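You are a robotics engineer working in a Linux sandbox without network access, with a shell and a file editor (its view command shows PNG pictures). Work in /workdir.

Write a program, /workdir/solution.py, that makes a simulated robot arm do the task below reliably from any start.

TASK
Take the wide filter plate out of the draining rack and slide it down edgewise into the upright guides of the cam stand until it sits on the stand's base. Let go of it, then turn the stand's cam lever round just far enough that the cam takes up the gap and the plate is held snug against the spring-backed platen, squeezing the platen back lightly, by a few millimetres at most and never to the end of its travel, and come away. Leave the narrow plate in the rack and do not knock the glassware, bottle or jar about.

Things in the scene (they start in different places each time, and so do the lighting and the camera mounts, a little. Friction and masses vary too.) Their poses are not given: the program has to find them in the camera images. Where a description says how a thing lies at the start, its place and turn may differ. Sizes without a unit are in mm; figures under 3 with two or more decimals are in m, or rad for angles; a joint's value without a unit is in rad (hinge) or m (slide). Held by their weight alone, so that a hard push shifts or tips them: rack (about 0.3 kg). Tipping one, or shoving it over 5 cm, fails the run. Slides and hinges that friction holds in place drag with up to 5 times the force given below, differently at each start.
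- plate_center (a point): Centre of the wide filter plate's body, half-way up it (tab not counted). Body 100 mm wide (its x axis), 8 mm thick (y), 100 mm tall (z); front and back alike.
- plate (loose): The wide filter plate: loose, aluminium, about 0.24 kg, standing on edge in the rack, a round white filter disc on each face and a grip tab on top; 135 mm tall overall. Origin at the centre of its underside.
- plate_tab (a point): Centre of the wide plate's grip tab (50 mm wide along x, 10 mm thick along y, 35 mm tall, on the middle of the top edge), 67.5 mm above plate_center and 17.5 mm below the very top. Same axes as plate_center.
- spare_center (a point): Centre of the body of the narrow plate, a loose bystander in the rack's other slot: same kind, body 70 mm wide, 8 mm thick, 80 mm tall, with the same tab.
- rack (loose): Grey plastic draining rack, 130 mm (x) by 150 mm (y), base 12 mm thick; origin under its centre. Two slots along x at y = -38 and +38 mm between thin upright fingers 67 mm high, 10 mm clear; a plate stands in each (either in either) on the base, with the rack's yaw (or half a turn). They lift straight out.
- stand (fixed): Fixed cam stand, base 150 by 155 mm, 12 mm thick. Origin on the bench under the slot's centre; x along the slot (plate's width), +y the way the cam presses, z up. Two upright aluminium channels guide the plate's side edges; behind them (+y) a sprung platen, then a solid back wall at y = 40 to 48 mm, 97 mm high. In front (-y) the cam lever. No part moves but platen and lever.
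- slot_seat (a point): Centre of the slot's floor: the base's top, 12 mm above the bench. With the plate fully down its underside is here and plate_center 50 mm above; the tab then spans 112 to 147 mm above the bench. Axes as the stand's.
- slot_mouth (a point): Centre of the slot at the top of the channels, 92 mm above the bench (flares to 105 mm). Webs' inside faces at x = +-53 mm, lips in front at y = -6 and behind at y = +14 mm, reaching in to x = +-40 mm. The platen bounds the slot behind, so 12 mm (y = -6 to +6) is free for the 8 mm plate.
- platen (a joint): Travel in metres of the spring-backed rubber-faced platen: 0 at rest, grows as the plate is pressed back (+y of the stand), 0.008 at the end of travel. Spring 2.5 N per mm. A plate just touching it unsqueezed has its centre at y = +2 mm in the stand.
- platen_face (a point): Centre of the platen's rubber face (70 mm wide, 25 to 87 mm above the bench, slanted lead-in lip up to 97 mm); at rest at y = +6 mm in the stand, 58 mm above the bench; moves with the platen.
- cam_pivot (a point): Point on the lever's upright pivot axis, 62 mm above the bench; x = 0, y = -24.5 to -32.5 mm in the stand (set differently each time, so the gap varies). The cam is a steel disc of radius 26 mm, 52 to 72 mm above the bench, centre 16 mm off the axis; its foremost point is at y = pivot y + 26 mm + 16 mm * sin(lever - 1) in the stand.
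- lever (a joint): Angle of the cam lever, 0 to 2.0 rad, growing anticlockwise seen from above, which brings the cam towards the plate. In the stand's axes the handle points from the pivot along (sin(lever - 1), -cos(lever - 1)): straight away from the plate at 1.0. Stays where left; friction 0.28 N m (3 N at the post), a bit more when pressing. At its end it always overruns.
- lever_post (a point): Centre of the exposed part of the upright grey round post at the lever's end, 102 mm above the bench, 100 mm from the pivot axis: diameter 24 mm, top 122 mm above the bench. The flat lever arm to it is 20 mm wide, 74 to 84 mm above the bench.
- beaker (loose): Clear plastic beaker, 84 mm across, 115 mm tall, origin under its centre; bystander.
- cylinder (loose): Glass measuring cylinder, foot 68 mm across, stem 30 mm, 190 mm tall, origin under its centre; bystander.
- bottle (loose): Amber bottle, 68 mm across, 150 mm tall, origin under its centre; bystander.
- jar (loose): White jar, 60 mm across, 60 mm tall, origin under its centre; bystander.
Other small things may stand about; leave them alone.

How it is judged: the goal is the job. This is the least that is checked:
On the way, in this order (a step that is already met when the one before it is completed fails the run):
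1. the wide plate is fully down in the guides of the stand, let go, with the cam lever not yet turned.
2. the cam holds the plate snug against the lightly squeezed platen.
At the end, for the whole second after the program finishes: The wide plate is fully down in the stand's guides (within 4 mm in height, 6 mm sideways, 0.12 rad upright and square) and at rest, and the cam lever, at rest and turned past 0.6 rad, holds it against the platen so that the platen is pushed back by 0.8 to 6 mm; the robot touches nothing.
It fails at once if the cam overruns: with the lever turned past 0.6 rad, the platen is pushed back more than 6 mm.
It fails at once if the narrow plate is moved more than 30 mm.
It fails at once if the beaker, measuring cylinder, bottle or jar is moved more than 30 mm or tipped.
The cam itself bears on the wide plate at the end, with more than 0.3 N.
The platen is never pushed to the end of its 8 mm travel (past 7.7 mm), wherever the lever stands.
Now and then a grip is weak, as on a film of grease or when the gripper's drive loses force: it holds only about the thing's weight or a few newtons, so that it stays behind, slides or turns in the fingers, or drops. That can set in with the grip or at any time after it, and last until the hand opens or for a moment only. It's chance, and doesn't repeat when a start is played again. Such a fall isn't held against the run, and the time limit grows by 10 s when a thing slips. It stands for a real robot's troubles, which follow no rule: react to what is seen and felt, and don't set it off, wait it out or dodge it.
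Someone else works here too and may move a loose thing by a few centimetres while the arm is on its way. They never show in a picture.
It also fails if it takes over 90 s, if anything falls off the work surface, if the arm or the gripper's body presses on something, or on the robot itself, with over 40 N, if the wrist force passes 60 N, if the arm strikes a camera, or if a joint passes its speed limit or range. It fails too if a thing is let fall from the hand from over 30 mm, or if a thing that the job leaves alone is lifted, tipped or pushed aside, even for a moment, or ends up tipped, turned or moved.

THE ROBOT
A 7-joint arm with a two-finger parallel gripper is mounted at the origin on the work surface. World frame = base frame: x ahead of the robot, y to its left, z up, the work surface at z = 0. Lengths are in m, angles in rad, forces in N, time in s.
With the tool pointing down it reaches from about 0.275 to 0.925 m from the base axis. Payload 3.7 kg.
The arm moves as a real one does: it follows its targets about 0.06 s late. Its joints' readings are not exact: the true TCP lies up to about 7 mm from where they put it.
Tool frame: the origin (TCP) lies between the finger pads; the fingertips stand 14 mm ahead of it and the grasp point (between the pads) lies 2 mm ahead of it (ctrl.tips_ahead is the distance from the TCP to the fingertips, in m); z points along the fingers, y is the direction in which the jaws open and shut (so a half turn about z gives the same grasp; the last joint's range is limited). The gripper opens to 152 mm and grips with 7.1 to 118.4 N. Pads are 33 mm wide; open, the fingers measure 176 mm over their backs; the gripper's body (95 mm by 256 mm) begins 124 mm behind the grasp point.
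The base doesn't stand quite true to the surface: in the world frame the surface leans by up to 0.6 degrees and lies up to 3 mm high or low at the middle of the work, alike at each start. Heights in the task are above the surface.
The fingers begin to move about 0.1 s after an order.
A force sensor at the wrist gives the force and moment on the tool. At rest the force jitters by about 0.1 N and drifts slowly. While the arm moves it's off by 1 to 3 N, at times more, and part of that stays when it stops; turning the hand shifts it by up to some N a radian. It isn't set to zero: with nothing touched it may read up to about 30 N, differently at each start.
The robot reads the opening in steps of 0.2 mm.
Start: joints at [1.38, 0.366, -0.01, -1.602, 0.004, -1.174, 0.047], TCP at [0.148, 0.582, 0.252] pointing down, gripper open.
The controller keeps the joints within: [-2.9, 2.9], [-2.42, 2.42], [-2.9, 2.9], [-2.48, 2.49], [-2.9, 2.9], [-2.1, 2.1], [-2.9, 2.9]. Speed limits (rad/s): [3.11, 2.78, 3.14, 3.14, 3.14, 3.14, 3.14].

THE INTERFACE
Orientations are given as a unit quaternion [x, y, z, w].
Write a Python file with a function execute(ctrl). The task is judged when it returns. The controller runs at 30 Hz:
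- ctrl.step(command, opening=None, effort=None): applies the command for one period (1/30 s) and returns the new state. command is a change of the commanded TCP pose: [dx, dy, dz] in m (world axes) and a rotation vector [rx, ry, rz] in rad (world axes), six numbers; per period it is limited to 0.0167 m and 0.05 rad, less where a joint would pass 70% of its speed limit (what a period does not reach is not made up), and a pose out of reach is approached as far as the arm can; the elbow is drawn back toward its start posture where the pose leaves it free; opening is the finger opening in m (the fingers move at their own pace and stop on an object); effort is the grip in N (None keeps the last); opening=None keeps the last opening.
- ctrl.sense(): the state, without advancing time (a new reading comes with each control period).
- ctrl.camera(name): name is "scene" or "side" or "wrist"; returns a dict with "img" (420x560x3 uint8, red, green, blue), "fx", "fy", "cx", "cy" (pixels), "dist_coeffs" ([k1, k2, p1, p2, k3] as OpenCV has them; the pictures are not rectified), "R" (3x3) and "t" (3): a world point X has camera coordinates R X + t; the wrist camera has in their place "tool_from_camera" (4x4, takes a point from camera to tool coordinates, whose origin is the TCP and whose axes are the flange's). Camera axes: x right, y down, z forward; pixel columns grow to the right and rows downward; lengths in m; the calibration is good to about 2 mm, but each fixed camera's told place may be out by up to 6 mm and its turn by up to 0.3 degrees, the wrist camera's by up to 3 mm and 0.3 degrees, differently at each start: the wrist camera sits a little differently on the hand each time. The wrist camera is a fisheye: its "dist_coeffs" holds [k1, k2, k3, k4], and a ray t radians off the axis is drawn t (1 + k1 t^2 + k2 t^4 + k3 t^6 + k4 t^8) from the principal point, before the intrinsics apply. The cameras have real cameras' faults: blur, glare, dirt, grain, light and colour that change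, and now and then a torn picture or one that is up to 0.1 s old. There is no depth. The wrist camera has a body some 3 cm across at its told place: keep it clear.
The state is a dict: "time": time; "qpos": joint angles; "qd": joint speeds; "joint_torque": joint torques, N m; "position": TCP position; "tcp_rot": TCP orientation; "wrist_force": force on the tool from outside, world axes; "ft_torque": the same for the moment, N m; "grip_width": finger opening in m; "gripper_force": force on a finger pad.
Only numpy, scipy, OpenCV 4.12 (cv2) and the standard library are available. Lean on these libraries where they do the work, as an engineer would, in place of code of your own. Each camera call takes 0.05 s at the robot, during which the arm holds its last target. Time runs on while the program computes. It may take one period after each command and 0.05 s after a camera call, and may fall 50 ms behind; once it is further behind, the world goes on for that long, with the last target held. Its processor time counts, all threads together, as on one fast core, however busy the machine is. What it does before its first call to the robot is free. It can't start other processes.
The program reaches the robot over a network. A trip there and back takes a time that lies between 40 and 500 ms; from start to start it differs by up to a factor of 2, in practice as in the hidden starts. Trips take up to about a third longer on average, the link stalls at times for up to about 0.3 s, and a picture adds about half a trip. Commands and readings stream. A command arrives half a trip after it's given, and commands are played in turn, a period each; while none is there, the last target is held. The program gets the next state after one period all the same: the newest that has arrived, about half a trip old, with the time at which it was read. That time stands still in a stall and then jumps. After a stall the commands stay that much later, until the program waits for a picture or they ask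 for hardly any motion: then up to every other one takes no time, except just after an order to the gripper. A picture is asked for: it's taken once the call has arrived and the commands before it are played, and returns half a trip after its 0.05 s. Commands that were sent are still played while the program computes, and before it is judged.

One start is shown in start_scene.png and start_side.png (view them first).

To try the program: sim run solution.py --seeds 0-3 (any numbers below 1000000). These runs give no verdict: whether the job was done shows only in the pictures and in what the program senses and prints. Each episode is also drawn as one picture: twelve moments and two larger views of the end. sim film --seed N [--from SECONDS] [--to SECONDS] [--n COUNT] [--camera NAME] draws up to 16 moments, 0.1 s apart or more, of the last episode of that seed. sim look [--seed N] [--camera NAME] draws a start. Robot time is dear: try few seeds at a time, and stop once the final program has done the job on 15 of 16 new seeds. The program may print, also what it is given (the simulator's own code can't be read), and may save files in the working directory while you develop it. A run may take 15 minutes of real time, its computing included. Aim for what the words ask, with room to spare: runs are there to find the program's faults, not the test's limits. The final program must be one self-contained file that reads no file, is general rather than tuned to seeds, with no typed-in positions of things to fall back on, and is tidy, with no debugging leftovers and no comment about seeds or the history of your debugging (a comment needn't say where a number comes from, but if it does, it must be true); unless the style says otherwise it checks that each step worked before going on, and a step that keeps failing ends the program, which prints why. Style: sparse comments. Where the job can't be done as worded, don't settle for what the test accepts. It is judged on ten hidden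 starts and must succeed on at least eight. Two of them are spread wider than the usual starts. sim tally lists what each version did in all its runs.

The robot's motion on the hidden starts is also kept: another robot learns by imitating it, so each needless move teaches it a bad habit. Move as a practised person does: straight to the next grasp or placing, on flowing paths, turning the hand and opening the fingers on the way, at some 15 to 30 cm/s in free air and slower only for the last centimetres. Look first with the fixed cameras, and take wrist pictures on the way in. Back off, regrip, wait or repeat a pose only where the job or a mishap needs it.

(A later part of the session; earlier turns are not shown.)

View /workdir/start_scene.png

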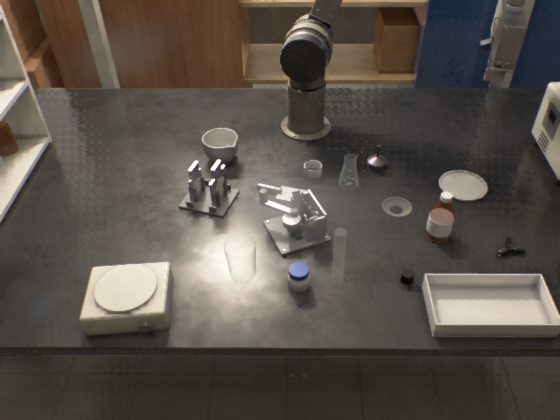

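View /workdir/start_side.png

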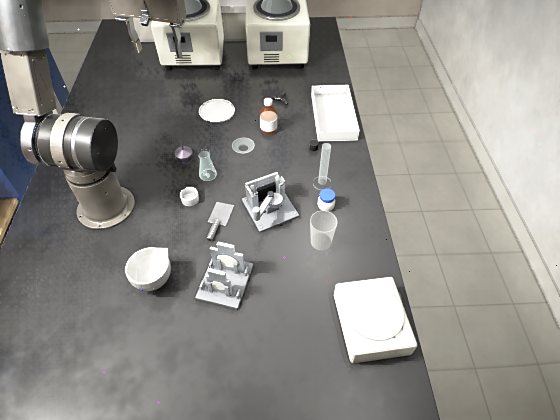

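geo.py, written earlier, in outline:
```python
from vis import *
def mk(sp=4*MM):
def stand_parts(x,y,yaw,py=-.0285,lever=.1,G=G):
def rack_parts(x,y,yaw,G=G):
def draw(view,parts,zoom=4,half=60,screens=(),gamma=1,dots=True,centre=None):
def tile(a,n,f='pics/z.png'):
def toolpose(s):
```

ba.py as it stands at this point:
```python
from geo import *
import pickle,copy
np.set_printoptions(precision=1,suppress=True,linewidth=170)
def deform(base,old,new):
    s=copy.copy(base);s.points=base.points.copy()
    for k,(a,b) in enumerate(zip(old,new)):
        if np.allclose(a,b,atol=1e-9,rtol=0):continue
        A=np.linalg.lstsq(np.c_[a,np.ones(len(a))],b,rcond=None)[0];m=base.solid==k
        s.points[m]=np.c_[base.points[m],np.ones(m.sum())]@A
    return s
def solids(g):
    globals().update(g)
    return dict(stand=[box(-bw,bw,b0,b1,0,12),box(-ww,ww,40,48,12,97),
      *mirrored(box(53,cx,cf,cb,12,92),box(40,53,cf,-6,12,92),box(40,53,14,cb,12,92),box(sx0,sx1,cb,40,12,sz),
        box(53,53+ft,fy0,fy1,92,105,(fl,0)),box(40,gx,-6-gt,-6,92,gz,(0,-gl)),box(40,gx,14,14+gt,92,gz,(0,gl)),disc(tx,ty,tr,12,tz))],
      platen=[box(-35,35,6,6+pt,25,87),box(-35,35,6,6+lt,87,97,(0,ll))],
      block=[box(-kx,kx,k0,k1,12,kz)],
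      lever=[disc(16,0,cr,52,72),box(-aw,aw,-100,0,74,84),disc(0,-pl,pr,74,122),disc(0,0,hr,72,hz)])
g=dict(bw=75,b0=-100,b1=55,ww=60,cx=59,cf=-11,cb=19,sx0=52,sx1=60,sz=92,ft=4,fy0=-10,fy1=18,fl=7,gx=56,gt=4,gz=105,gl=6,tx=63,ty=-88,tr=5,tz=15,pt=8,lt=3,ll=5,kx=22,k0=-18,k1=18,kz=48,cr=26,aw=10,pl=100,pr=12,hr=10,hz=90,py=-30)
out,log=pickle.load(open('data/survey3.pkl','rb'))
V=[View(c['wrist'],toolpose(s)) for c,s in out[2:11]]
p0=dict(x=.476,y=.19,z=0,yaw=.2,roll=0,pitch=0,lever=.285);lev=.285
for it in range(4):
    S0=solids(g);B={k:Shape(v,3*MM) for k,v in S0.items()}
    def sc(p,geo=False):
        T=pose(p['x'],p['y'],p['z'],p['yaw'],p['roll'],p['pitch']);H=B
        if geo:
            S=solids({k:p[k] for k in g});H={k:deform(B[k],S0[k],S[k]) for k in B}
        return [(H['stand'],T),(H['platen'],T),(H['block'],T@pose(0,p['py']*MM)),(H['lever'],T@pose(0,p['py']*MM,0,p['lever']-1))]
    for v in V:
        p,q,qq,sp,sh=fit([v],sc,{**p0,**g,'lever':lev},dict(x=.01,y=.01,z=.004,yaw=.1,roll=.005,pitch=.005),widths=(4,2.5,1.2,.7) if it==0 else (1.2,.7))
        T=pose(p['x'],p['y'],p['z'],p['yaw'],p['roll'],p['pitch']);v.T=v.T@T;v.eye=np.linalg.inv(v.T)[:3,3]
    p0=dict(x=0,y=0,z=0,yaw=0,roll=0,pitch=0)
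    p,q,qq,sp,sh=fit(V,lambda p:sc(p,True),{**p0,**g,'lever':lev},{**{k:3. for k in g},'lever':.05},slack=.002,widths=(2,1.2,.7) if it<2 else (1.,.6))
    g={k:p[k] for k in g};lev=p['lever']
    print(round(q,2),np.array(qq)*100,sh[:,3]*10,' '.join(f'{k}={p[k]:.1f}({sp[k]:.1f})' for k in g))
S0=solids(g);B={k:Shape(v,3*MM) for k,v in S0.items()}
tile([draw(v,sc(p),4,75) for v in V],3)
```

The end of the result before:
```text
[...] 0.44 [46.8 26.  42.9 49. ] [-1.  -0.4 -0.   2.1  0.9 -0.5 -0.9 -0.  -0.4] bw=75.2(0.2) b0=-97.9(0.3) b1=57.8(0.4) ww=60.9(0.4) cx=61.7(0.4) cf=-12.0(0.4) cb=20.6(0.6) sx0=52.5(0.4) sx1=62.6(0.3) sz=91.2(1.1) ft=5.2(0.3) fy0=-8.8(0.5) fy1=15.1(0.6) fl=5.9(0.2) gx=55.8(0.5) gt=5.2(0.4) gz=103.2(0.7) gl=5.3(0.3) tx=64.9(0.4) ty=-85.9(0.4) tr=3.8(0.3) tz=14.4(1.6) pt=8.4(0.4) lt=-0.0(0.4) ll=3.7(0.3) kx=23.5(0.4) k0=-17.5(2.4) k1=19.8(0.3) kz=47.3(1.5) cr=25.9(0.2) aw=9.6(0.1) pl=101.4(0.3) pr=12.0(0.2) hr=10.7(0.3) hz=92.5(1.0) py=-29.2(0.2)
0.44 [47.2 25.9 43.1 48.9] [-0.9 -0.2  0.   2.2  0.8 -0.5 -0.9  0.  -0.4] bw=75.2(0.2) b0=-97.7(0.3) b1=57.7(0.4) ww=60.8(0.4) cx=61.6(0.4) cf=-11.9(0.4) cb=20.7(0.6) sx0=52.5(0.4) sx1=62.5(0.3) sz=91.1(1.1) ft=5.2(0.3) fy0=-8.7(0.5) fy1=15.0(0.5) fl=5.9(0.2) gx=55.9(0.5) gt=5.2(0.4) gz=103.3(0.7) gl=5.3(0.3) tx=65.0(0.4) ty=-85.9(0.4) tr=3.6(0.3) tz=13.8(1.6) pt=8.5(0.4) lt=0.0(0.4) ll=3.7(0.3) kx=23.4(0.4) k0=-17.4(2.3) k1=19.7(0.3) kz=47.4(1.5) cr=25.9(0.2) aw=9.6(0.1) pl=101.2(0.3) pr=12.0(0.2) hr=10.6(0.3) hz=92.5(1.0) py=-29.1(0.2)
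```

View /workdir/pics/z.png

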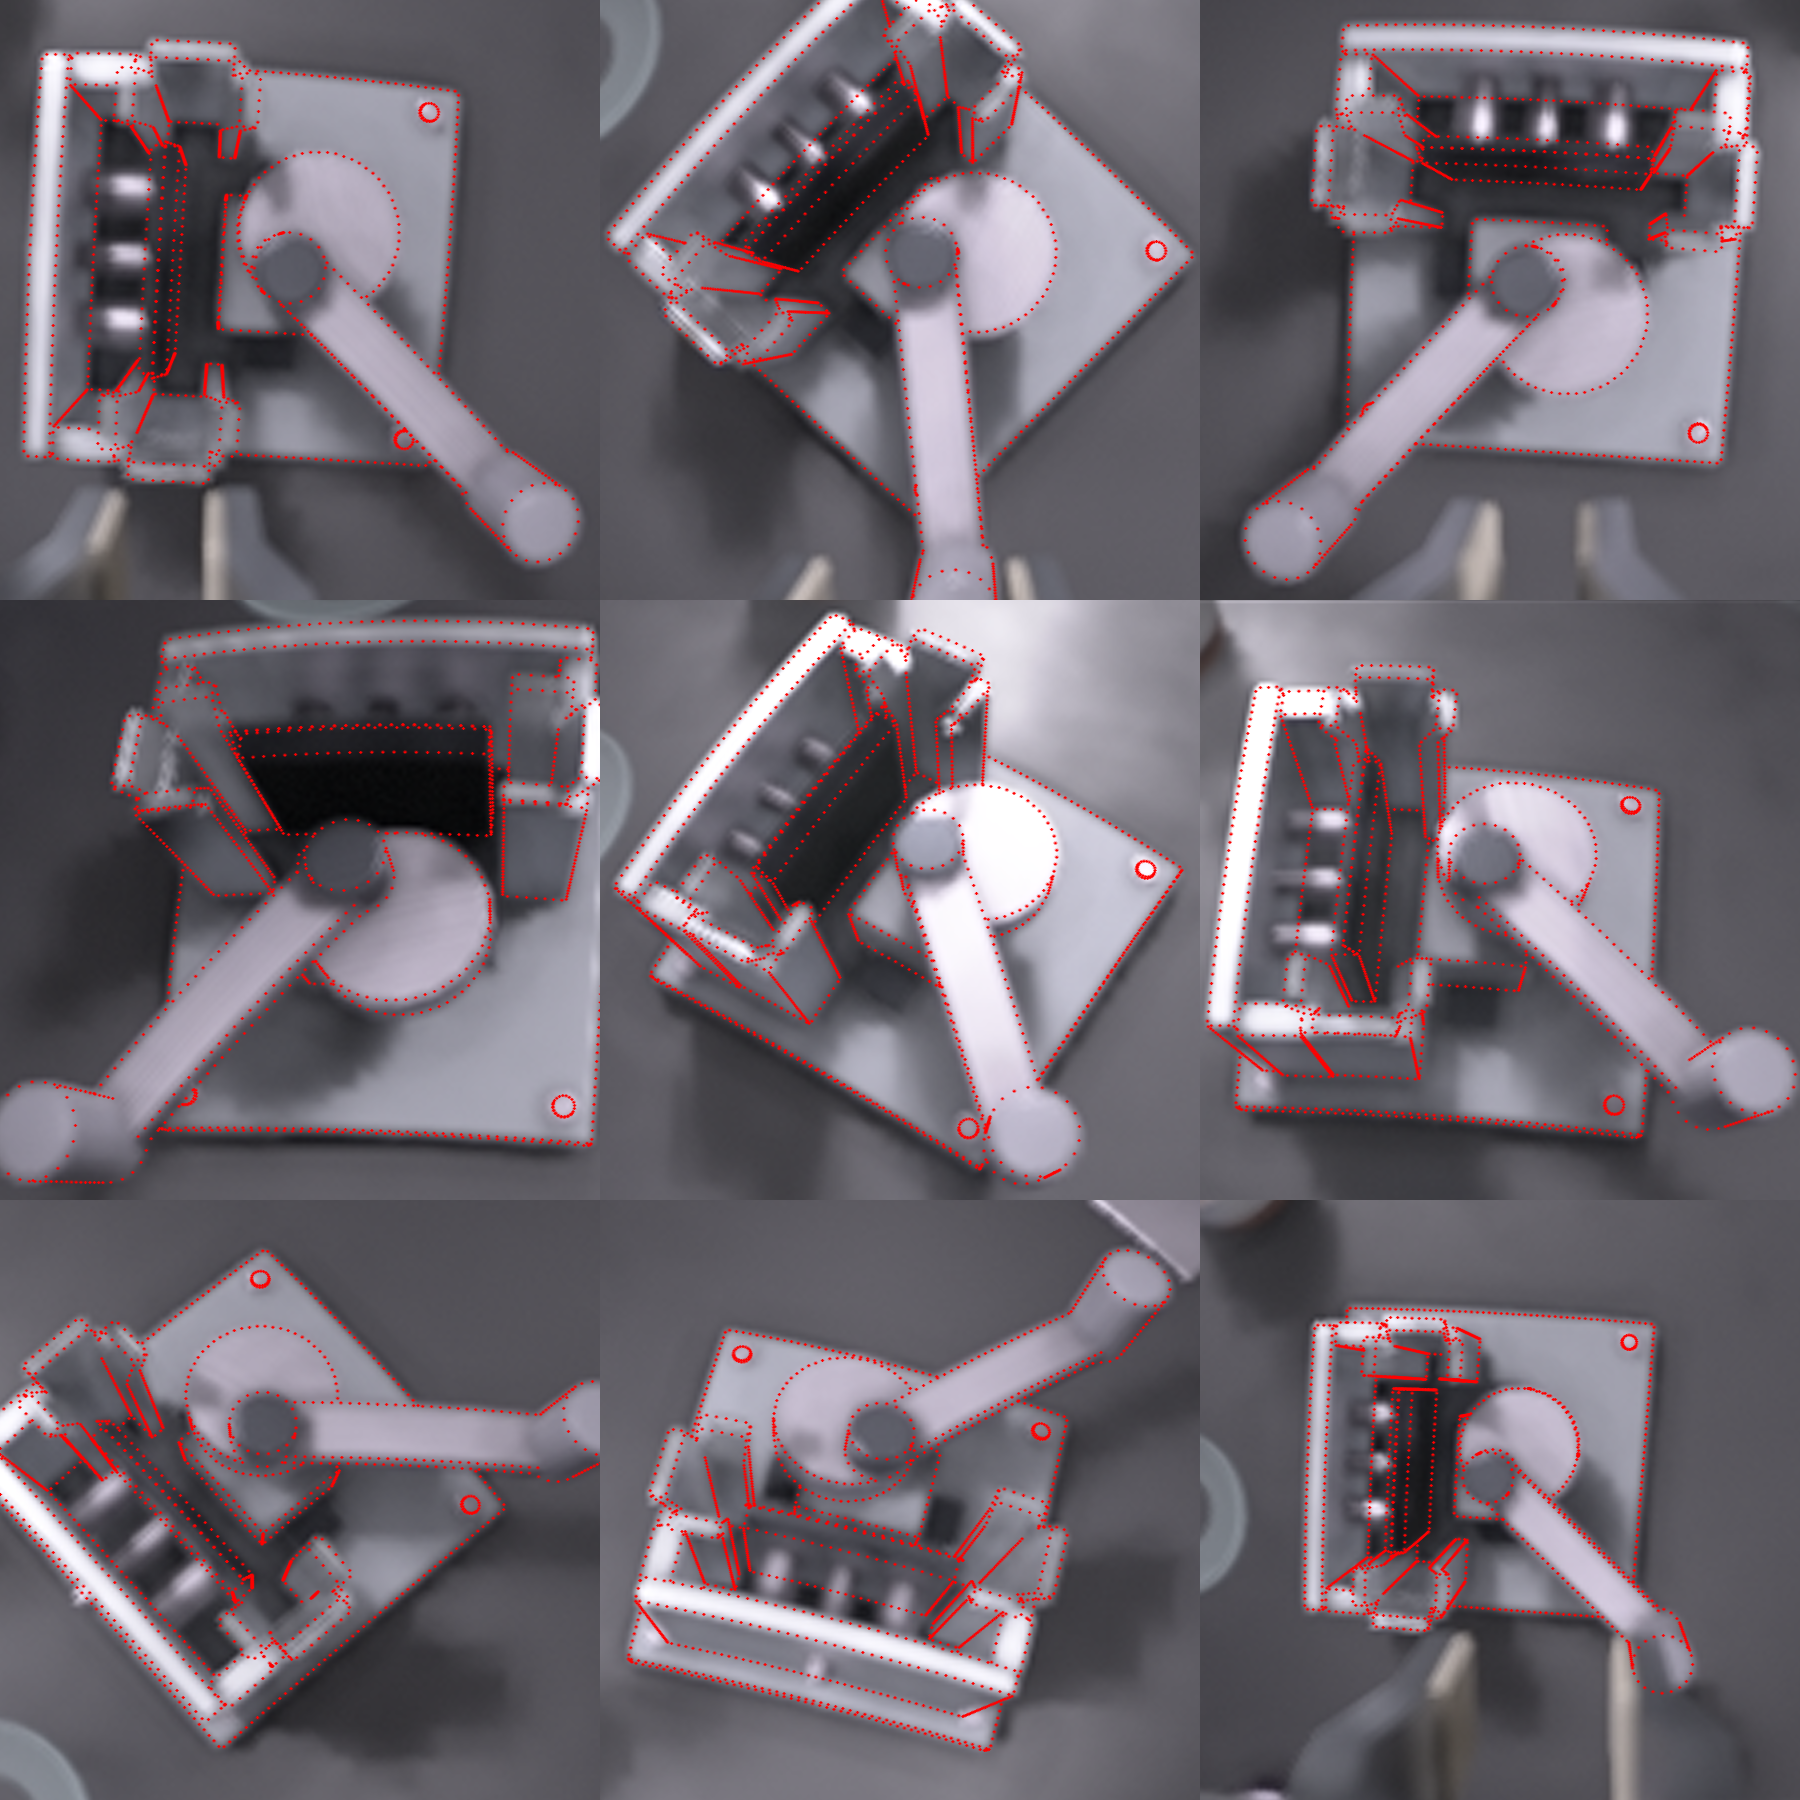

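```bash
cd /workdir; cat > ba2.py <<'E'
from geo import *
import pickle,copy
exec(open('ba.py').read().split('def solids')[0])
out,log=pickle.load(open('data/survey3.pkl','rb'))
def solids(g,w):
    globals().update(g)
    one=[box(-px,px,w/2,w/2+pt,p0,p1),box(-fx,fx,w/2+pt,w/2+ft,f0,f1)]
    return [s*(1,k,1) for s in one for k in(1,-1)]
g=dict(px=16.5,pt=3,p0=-14,p1=14,fx=16.5,ft=11,f0=-14,f1=14)
ims=[]
for i in (0,1,2,3,5,11):
    c,s=out[i];v=View(c['wrist'],np.eye(4));w=s['grip_width']*1e3
    sh=Shape(solids(g,w),2*MM)
    for dots in(0,1):
        im=draw(v,[(sh,np.eye(4))],5,90,gamma=.7,dots=dots,centre=(262,240))[250:720];ims.append(im)
tile(ims,2)
E
python3 ba2.py
```

View /workdir/pics/z.png

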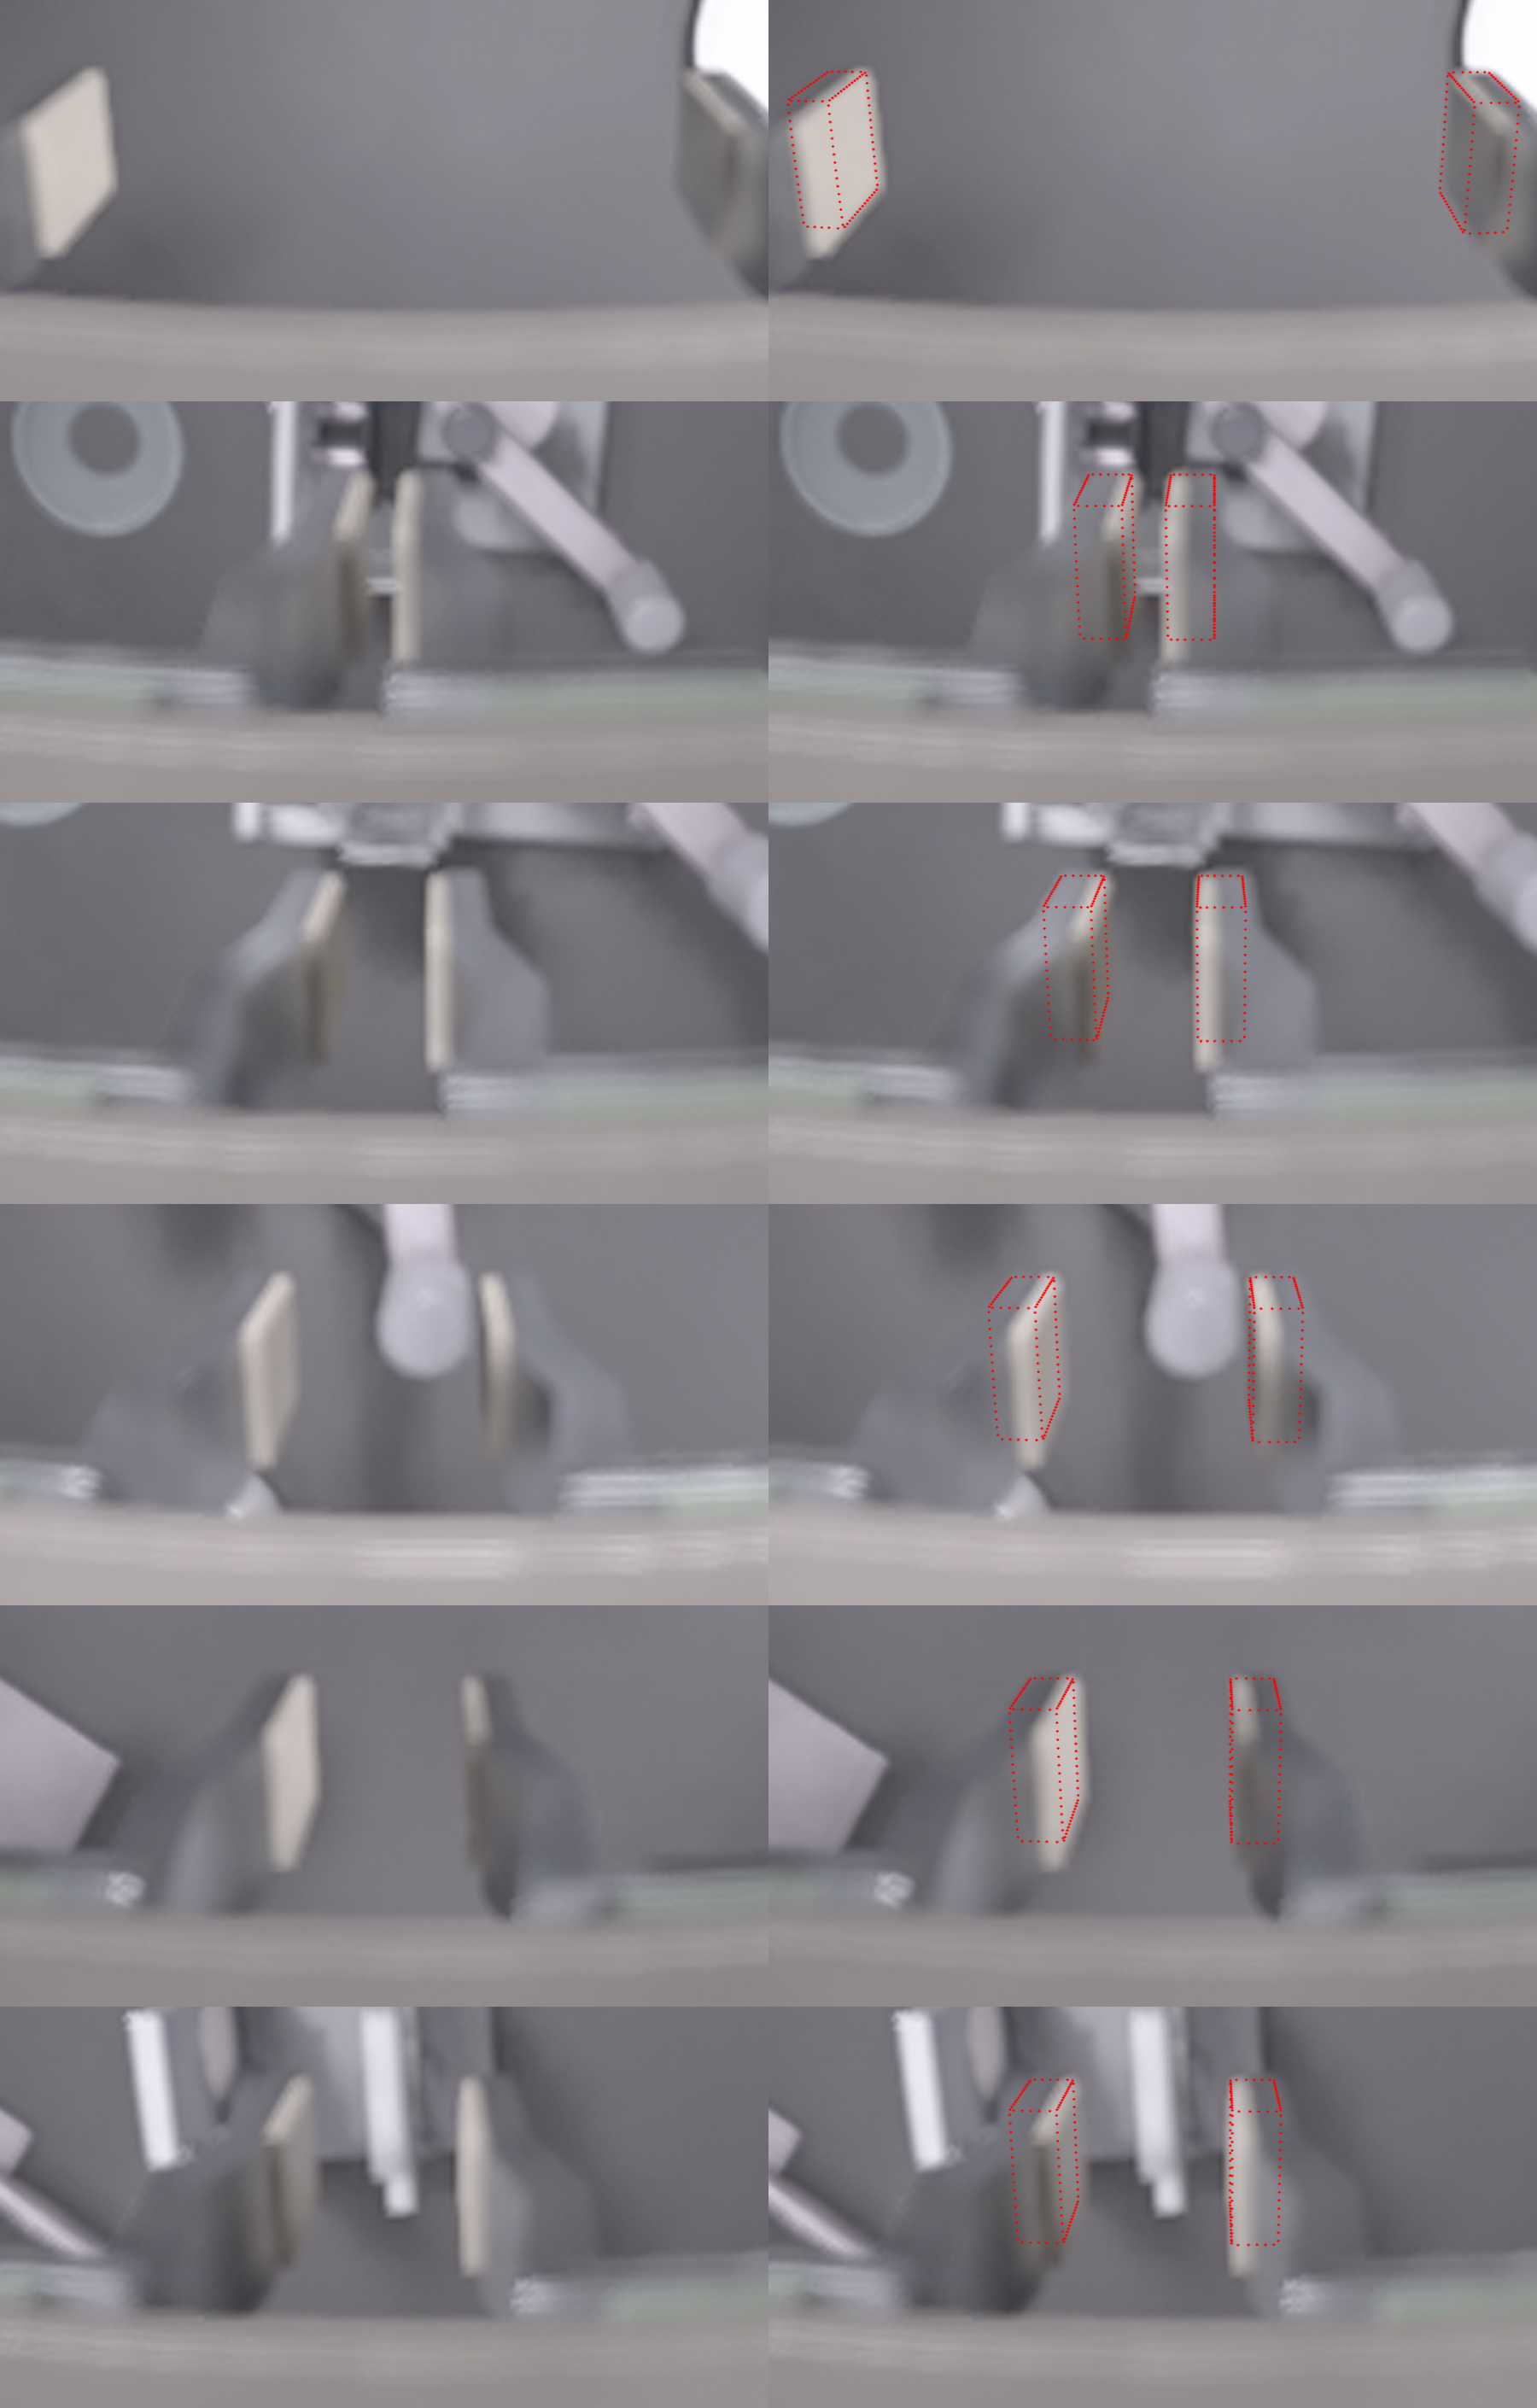

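```bash
cd /workdir; cat > ba2.py <<'E'
from geo import *
import pickle,copy,glob
exec(open('ba.py').read().split('def solids')[0])
def solids(g):
    globals().update(g)
    return [box(-px,px,0,pt,p0,p1)]
g=dict(px=16.5,pt=4,p0=-28,p1=14)
for name in('survey3','survey0'):
  out,log=pickle.load(open(f'data/{name}.pkl','rb'))
  R=[]
  for c,s in out:
    v=View(c['wrist'],np.eye(4));w=s['grip_width']
    S0=solids(g);B=Shape(S0,2*MM)
    def sc(p):
        D=deform(B,S0,solids({k:p[k] for k in g}));T=pose(p['x'],p['y'])
        return [(D,T@pose(0,w/2)),(D,T@pose(0,-w/2,0,np.pi))]
    p,q,qq,sp,sh=fit([v],sc,dict(x=0,y=0,**g),dict(x=.003,y=.003,px=2,pt=1,p0=4),widths=(2.5,1.2,.8))
    print(round(w*1e3),round(q,2),np.array([p['x']*1e3,p['y']*1e3,p['px'],p['pt'],p['p0']]),sh[0,3]*10)
for f in sorted(glob.glob('data/s_*')):
    d=pickle.load(open(f,'rb'));v=View(d['wrist'],np.eye(4));w=d['state']['grip_width']
    p,q,qq,sp,sh=fit([v],sc,dict(x=0,y=0,**g),dict(x=.003,y=.003,px=2,pt=1,p0=4),widths=(2.5,1.2,.8))
    print(f,round(q,2),np.array([p['x']*1e3,p['y']*1e3,p['px'],p['pt'],p['p0']]),sh[0,3]*10)
E
python3 ba2.py
cat > ba3.py <<'E'
from geo import *
import pickle,copy,glob
exec(open('ba.py').read().split('def solids')[0])
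def filt(r,z):
    return disc(0,0,r,-4.4,4.4)[:,[0,2,1]]+(0,0,z*MM)
def solids(g):
    globals().update(g)
    return dict(rack=[box(-65,65,-75,75,0,12)]+[s+(0,y*MM,0) for y in(-38,38) for s in mirrored(box(f0,f1,5,5+ft,12,fz),box(f0,f1,-5-ft,-5,12,fz),box(e0,e1,-ew,ew,12,ez))],
      wide=[box(-50,50,-4,4,0,100),box(-25,25,-5,5,100,135),filt(wr,wz)],narrow=[box(-35,35,-4,4,0,80),box(-25,25,-5,5,80,115),filt(nr,nz)])
g=dict(f0=19,f1=31,ft=3,fz=67,e0=54,e1=58,ew=11,ez=40,wr=34,wz=50,nr=24,nz=40)
out,log=pickle.load(open('data/survey3.pkl','rb'))
V=[View(c['wrist'],toolpose(s)) for c,s in out[11:]]
p0=dict(x=.526,y=-.268,z=0,yaw=.3,roll=0,pitch=0);o=dict(wx=0,wy=0,wl=0,nx=0,ny=0,nl=0)
for it in range(3):
    S0=solids(g);B={k:Shape(v,3*MM) for k,v in S0.items()}
    def sc(p,geo=False):
        T=pose(p['x'],p['y'],p['z'],p['yaw'],p['roll'],p['pitch']);H=B
        if geo:
            S=solids({k:p[k] for k in g});H={k:deform(B[k],S0[k],S[k]) for k in B}
        return [(H['rack'],T),(H['wide'],T@pose(p['wx'],-.038+p['wy'],.012,0,p['wl'])),(H['narrow'],T@pose(p['nx'],.038+p['ny'],.012,0,p['nl']))]
    for v in V:
        p,q,qq,sp,sh=fit([v],sc,{**p0,**g,**o},dict(x=.01,y=.01,z=.004,yaw=.1,roll=.005,pitch=.005),widths=(4,2.5,1.2,.7) if it==0 else (1.2,.7))
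        if it==0:print([round(p[k],4) for k in p0])
        T=pose(p['x'],p['y'],p['z'],p['yaw'],p['roll'],p['pitch']);v.T=v.T@T;v.eye=np.linalg.inv(v.T)[:3,3]
    p0=dict(x=0,y=0,z=0,yaw=0,roll=0,pitch=0)
    p,q,qq,sp,sh=fit(V,lambda p:sc(p,True),{**p0,**g,**o},{**{k:3. for k in g},**dict(wx=.003,wy=.001,wl=.02,nx=.005,ny=.001,nl=.02)},slack=.002,widths=(2,1.2,.7))
    g={k:p[k] for k in g};o={k:p[k] for k in o}
    print(round(q,2),np.array(qq)*100,sh[:,3]*10,' '.join(f'{k}={p[k]:.1f}({sp[k]:.1f})' for k in g),np.array(list(o.values()))*1e3)
S0=solids(g);B={k:Shape(v,3*MM) for k,v in S0.items()}
tile([draw(v,sc(p),5,70) for v in V],2)
E
python3 ba3.py
```

View /workdir/pics/z.png

```text
153 0.46 [  0.    0.9  16.2   4.1 -27.9] 2.7850047730909506
10 0.41 [ -0.4   0.6  16.6   3.4 -27.8] 3.1574545594513115
24 0.44 [ -0.1   0.4  16.4   3.6 -26.2] 2.01124349903289
50 0.58 [ -0.6   0.9  15.7   4.1 -26.4] 2.716133792826781
24 0.27 [  0.5  -0.   16.7   4.  -28. ] -0.13858287294646368
40 0.45 [ -0.5   1.   16.3   3.9 -27.7] 1.4273581213906203
40 0.61 [ -1.    0.6  15.8   4.1 -26.1] 2.4856359658809684
40 0.53 [ -1.7   0.1  15.7   4.3 -25.7] 2.569568063275754
40 0.36 [ -1.6  -0.6  15.8   4.2 -28.2] 1.4440923843786722
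40 0.25 [  0.9   1.7  16.6   4.1 -28.6] 0.95704598591808
40 0.43 [  0.4  -0.5  16.6   4.6 -27.9] 1.9977045731137921
40 0.52 [ -1.7  -0.2  16.1   3.8 -24.3] 3.2665846423058293
40 0.37 [  2.1  -0.7  17.3   4.3 -27.8] 1.1798859252697504
40 0.33 [ -0.6   0.3  16.7   3.5 -25.4] 1.2448228291120307
40 0.3 [  0.1   0.9  16.4   3.9 -26.7] -0.5386596706978908
153 0.44 [ -1.6   1.6  16.2   4.6 -28.7] 3.9973994167360907
153 0.36 [  1.    1.6  17.8   4.1 -29.9] -0.4175795987114095
100 0.3 [ -0.7   1.4  16.3   3.8 -27.1] -0.6843486180719778
60 0.29 [ -2.    1.   15.9   4.3 -28. ] 2.510426906010981
30 0.44 [ -2.1   1.1  16.6   4.2 -26.9] 6.049380266161306
10 0.35 [ -1.8   0.9  16.    3.7 -29. ] -0.5337357714994171
1 0.4 [ -1.3  -0.6  15.9   3.8 -28.5] 1.657287178264096
60 0.32 [  0.4   1.9  17.    4.7 -27.2] 3.688191412259405
60 0.4 [ -1.3   1.9  16.3   4.5 -27.6] 0.6038098708515736
60 0.31 [ -1.   -0.2  16.    4.2 -26.7] 1.0338438173496456
60 0.25 [ -0.4  -0.5  16.3   4.4 -28.9] 0.4248545547858429
60 0.23 [ -0.   -0.5  16.3   4.2 -28. ] 0.5565944059961101
60 0.24 [  0.7   1.5  16.4   4.  -27.9] 0.23074874754318533
60 0.22 [  0.    0.6  16.5   3.9 -28.2] 0.3635023015164862
data/s_06462.pkl 0.56 [  2.1   1.6  15.9   4.4 -26.6] 3.6116459614023095
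data/s_07390.pkl 0.39 [  0.7   0.9  16.9   4.  -29.5] -0.6424874383644479
data/s_16074.pkl 0.35 [  1.1   0.3  17.2   4.3 -28. ] 3.782053062732147
data/s_33405.pkl 0.35 [  1.3   0.7  16.7   3.8 -27.9] 0.5303931677652238
data/s_44575.pkl 0.38 [  1.   -1.2  17.9   3.8 -27.6] -1.6145791210516578
data/s_57951.pkl 0.55 [  0.    2.1  15.8   4.5 -28. ] 3.0471515838106367
data/s_58790.pkl 0.44 [  0.2  -0.1  16.4   4.  -29.4] 3.3592385044764
data/s_87095.pkl 0.31 [  0.4   2.3  17.8   4.4 -27.6] -1.7882221096766127
data/s_93866.pkl 0.37 [ -1.7   1.2  16.6   3.9 -27.6] 0.8848535391859522
data/s_94717.pkl 0.46 [  0.    0.9  16.2   4.1 -27.9] 2.7850047730909506
data/s_a.pkl 0.44 [ -1.6   1.6  16.2   4.6 -28.7] 3.9973994167360907
data/s_b.pkl 0.38 [  1.3  -1.2  17.9   3.9 -28.4] -0.9578253854476328
[np.float64(0.5277), np.float64(-0.2703), np.float64(0.0042), np.float64(0.3327), np.float64(0.0004), np.float64(-0.0006)]
[np.float64(0.5264), np.float64(-0.2726), np.float64(0.0039), np.float64(0.3307), np.float64(0.0014), np.float64(-0.0007)]
[np.float64(0.5247), np.float64(-0.2717), np.float64(0.0044), np.float64(0.3275), np.float64(0.0018), np.float64(-0.0033)]
[np.float64(0.5258), np.float64(-0.2718), np.float64(0.0055), np.float64(0.3334), np.float64(0.0014), np.float64(-0.0019)]
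0.47 [48.9 45.6 43.6] [1.1 1.  1.7 0.3] f0=19.8(1.3) f1=32.3(0.7) ft=1.9(0.9) fz=68.0(2.1) e0=52.9(0.6) e1=59.3(0.5) ew=10.6(1.1) ez=36.8(2.1) wr=34.2(1.1) wz=51.1(1.5) nr=24.8(1.9) nz=38.7(2.0) [-0.6 -0.1  1.9 -0.6 -0.2 -0.5]
0.47 [48.6 45.7 43.9] [ 0.9  0.8  1.5 -0.1] f0=20.6(0.8) f1=32.0(0.8) ft=0.1(0.8) fz=69.0(2.0) e0=52.4(0.7) e1=59.6(0.5) ew=10.8(1.0) ez=34.9(2.1) wr=34.1(1.0) wz=51.4(1.5) nr=25.2(1.9) nz=38.1(2.0) [-0.6 -0.1  2.2 -0.6 -0.3 -1. ]
0.44 [46.8 43.1 41.3] [0.8 0.5 1.6 0.1] f0=20.8(0.8) f1=32.3(0.7) ft=-0.1(0.6) fz=69.4(1.9) e0=52.7(1.9) e1=59.7(0.5) ew=10.9(1.0) ez=34.1(2.2) wr=33.8(1.0) wz=51.7(1.4) nr=25.5(1.7) nz=37.6(2.0) [-0.6 -0.1  2.8 -0.5 -0.3 -0.9]
```

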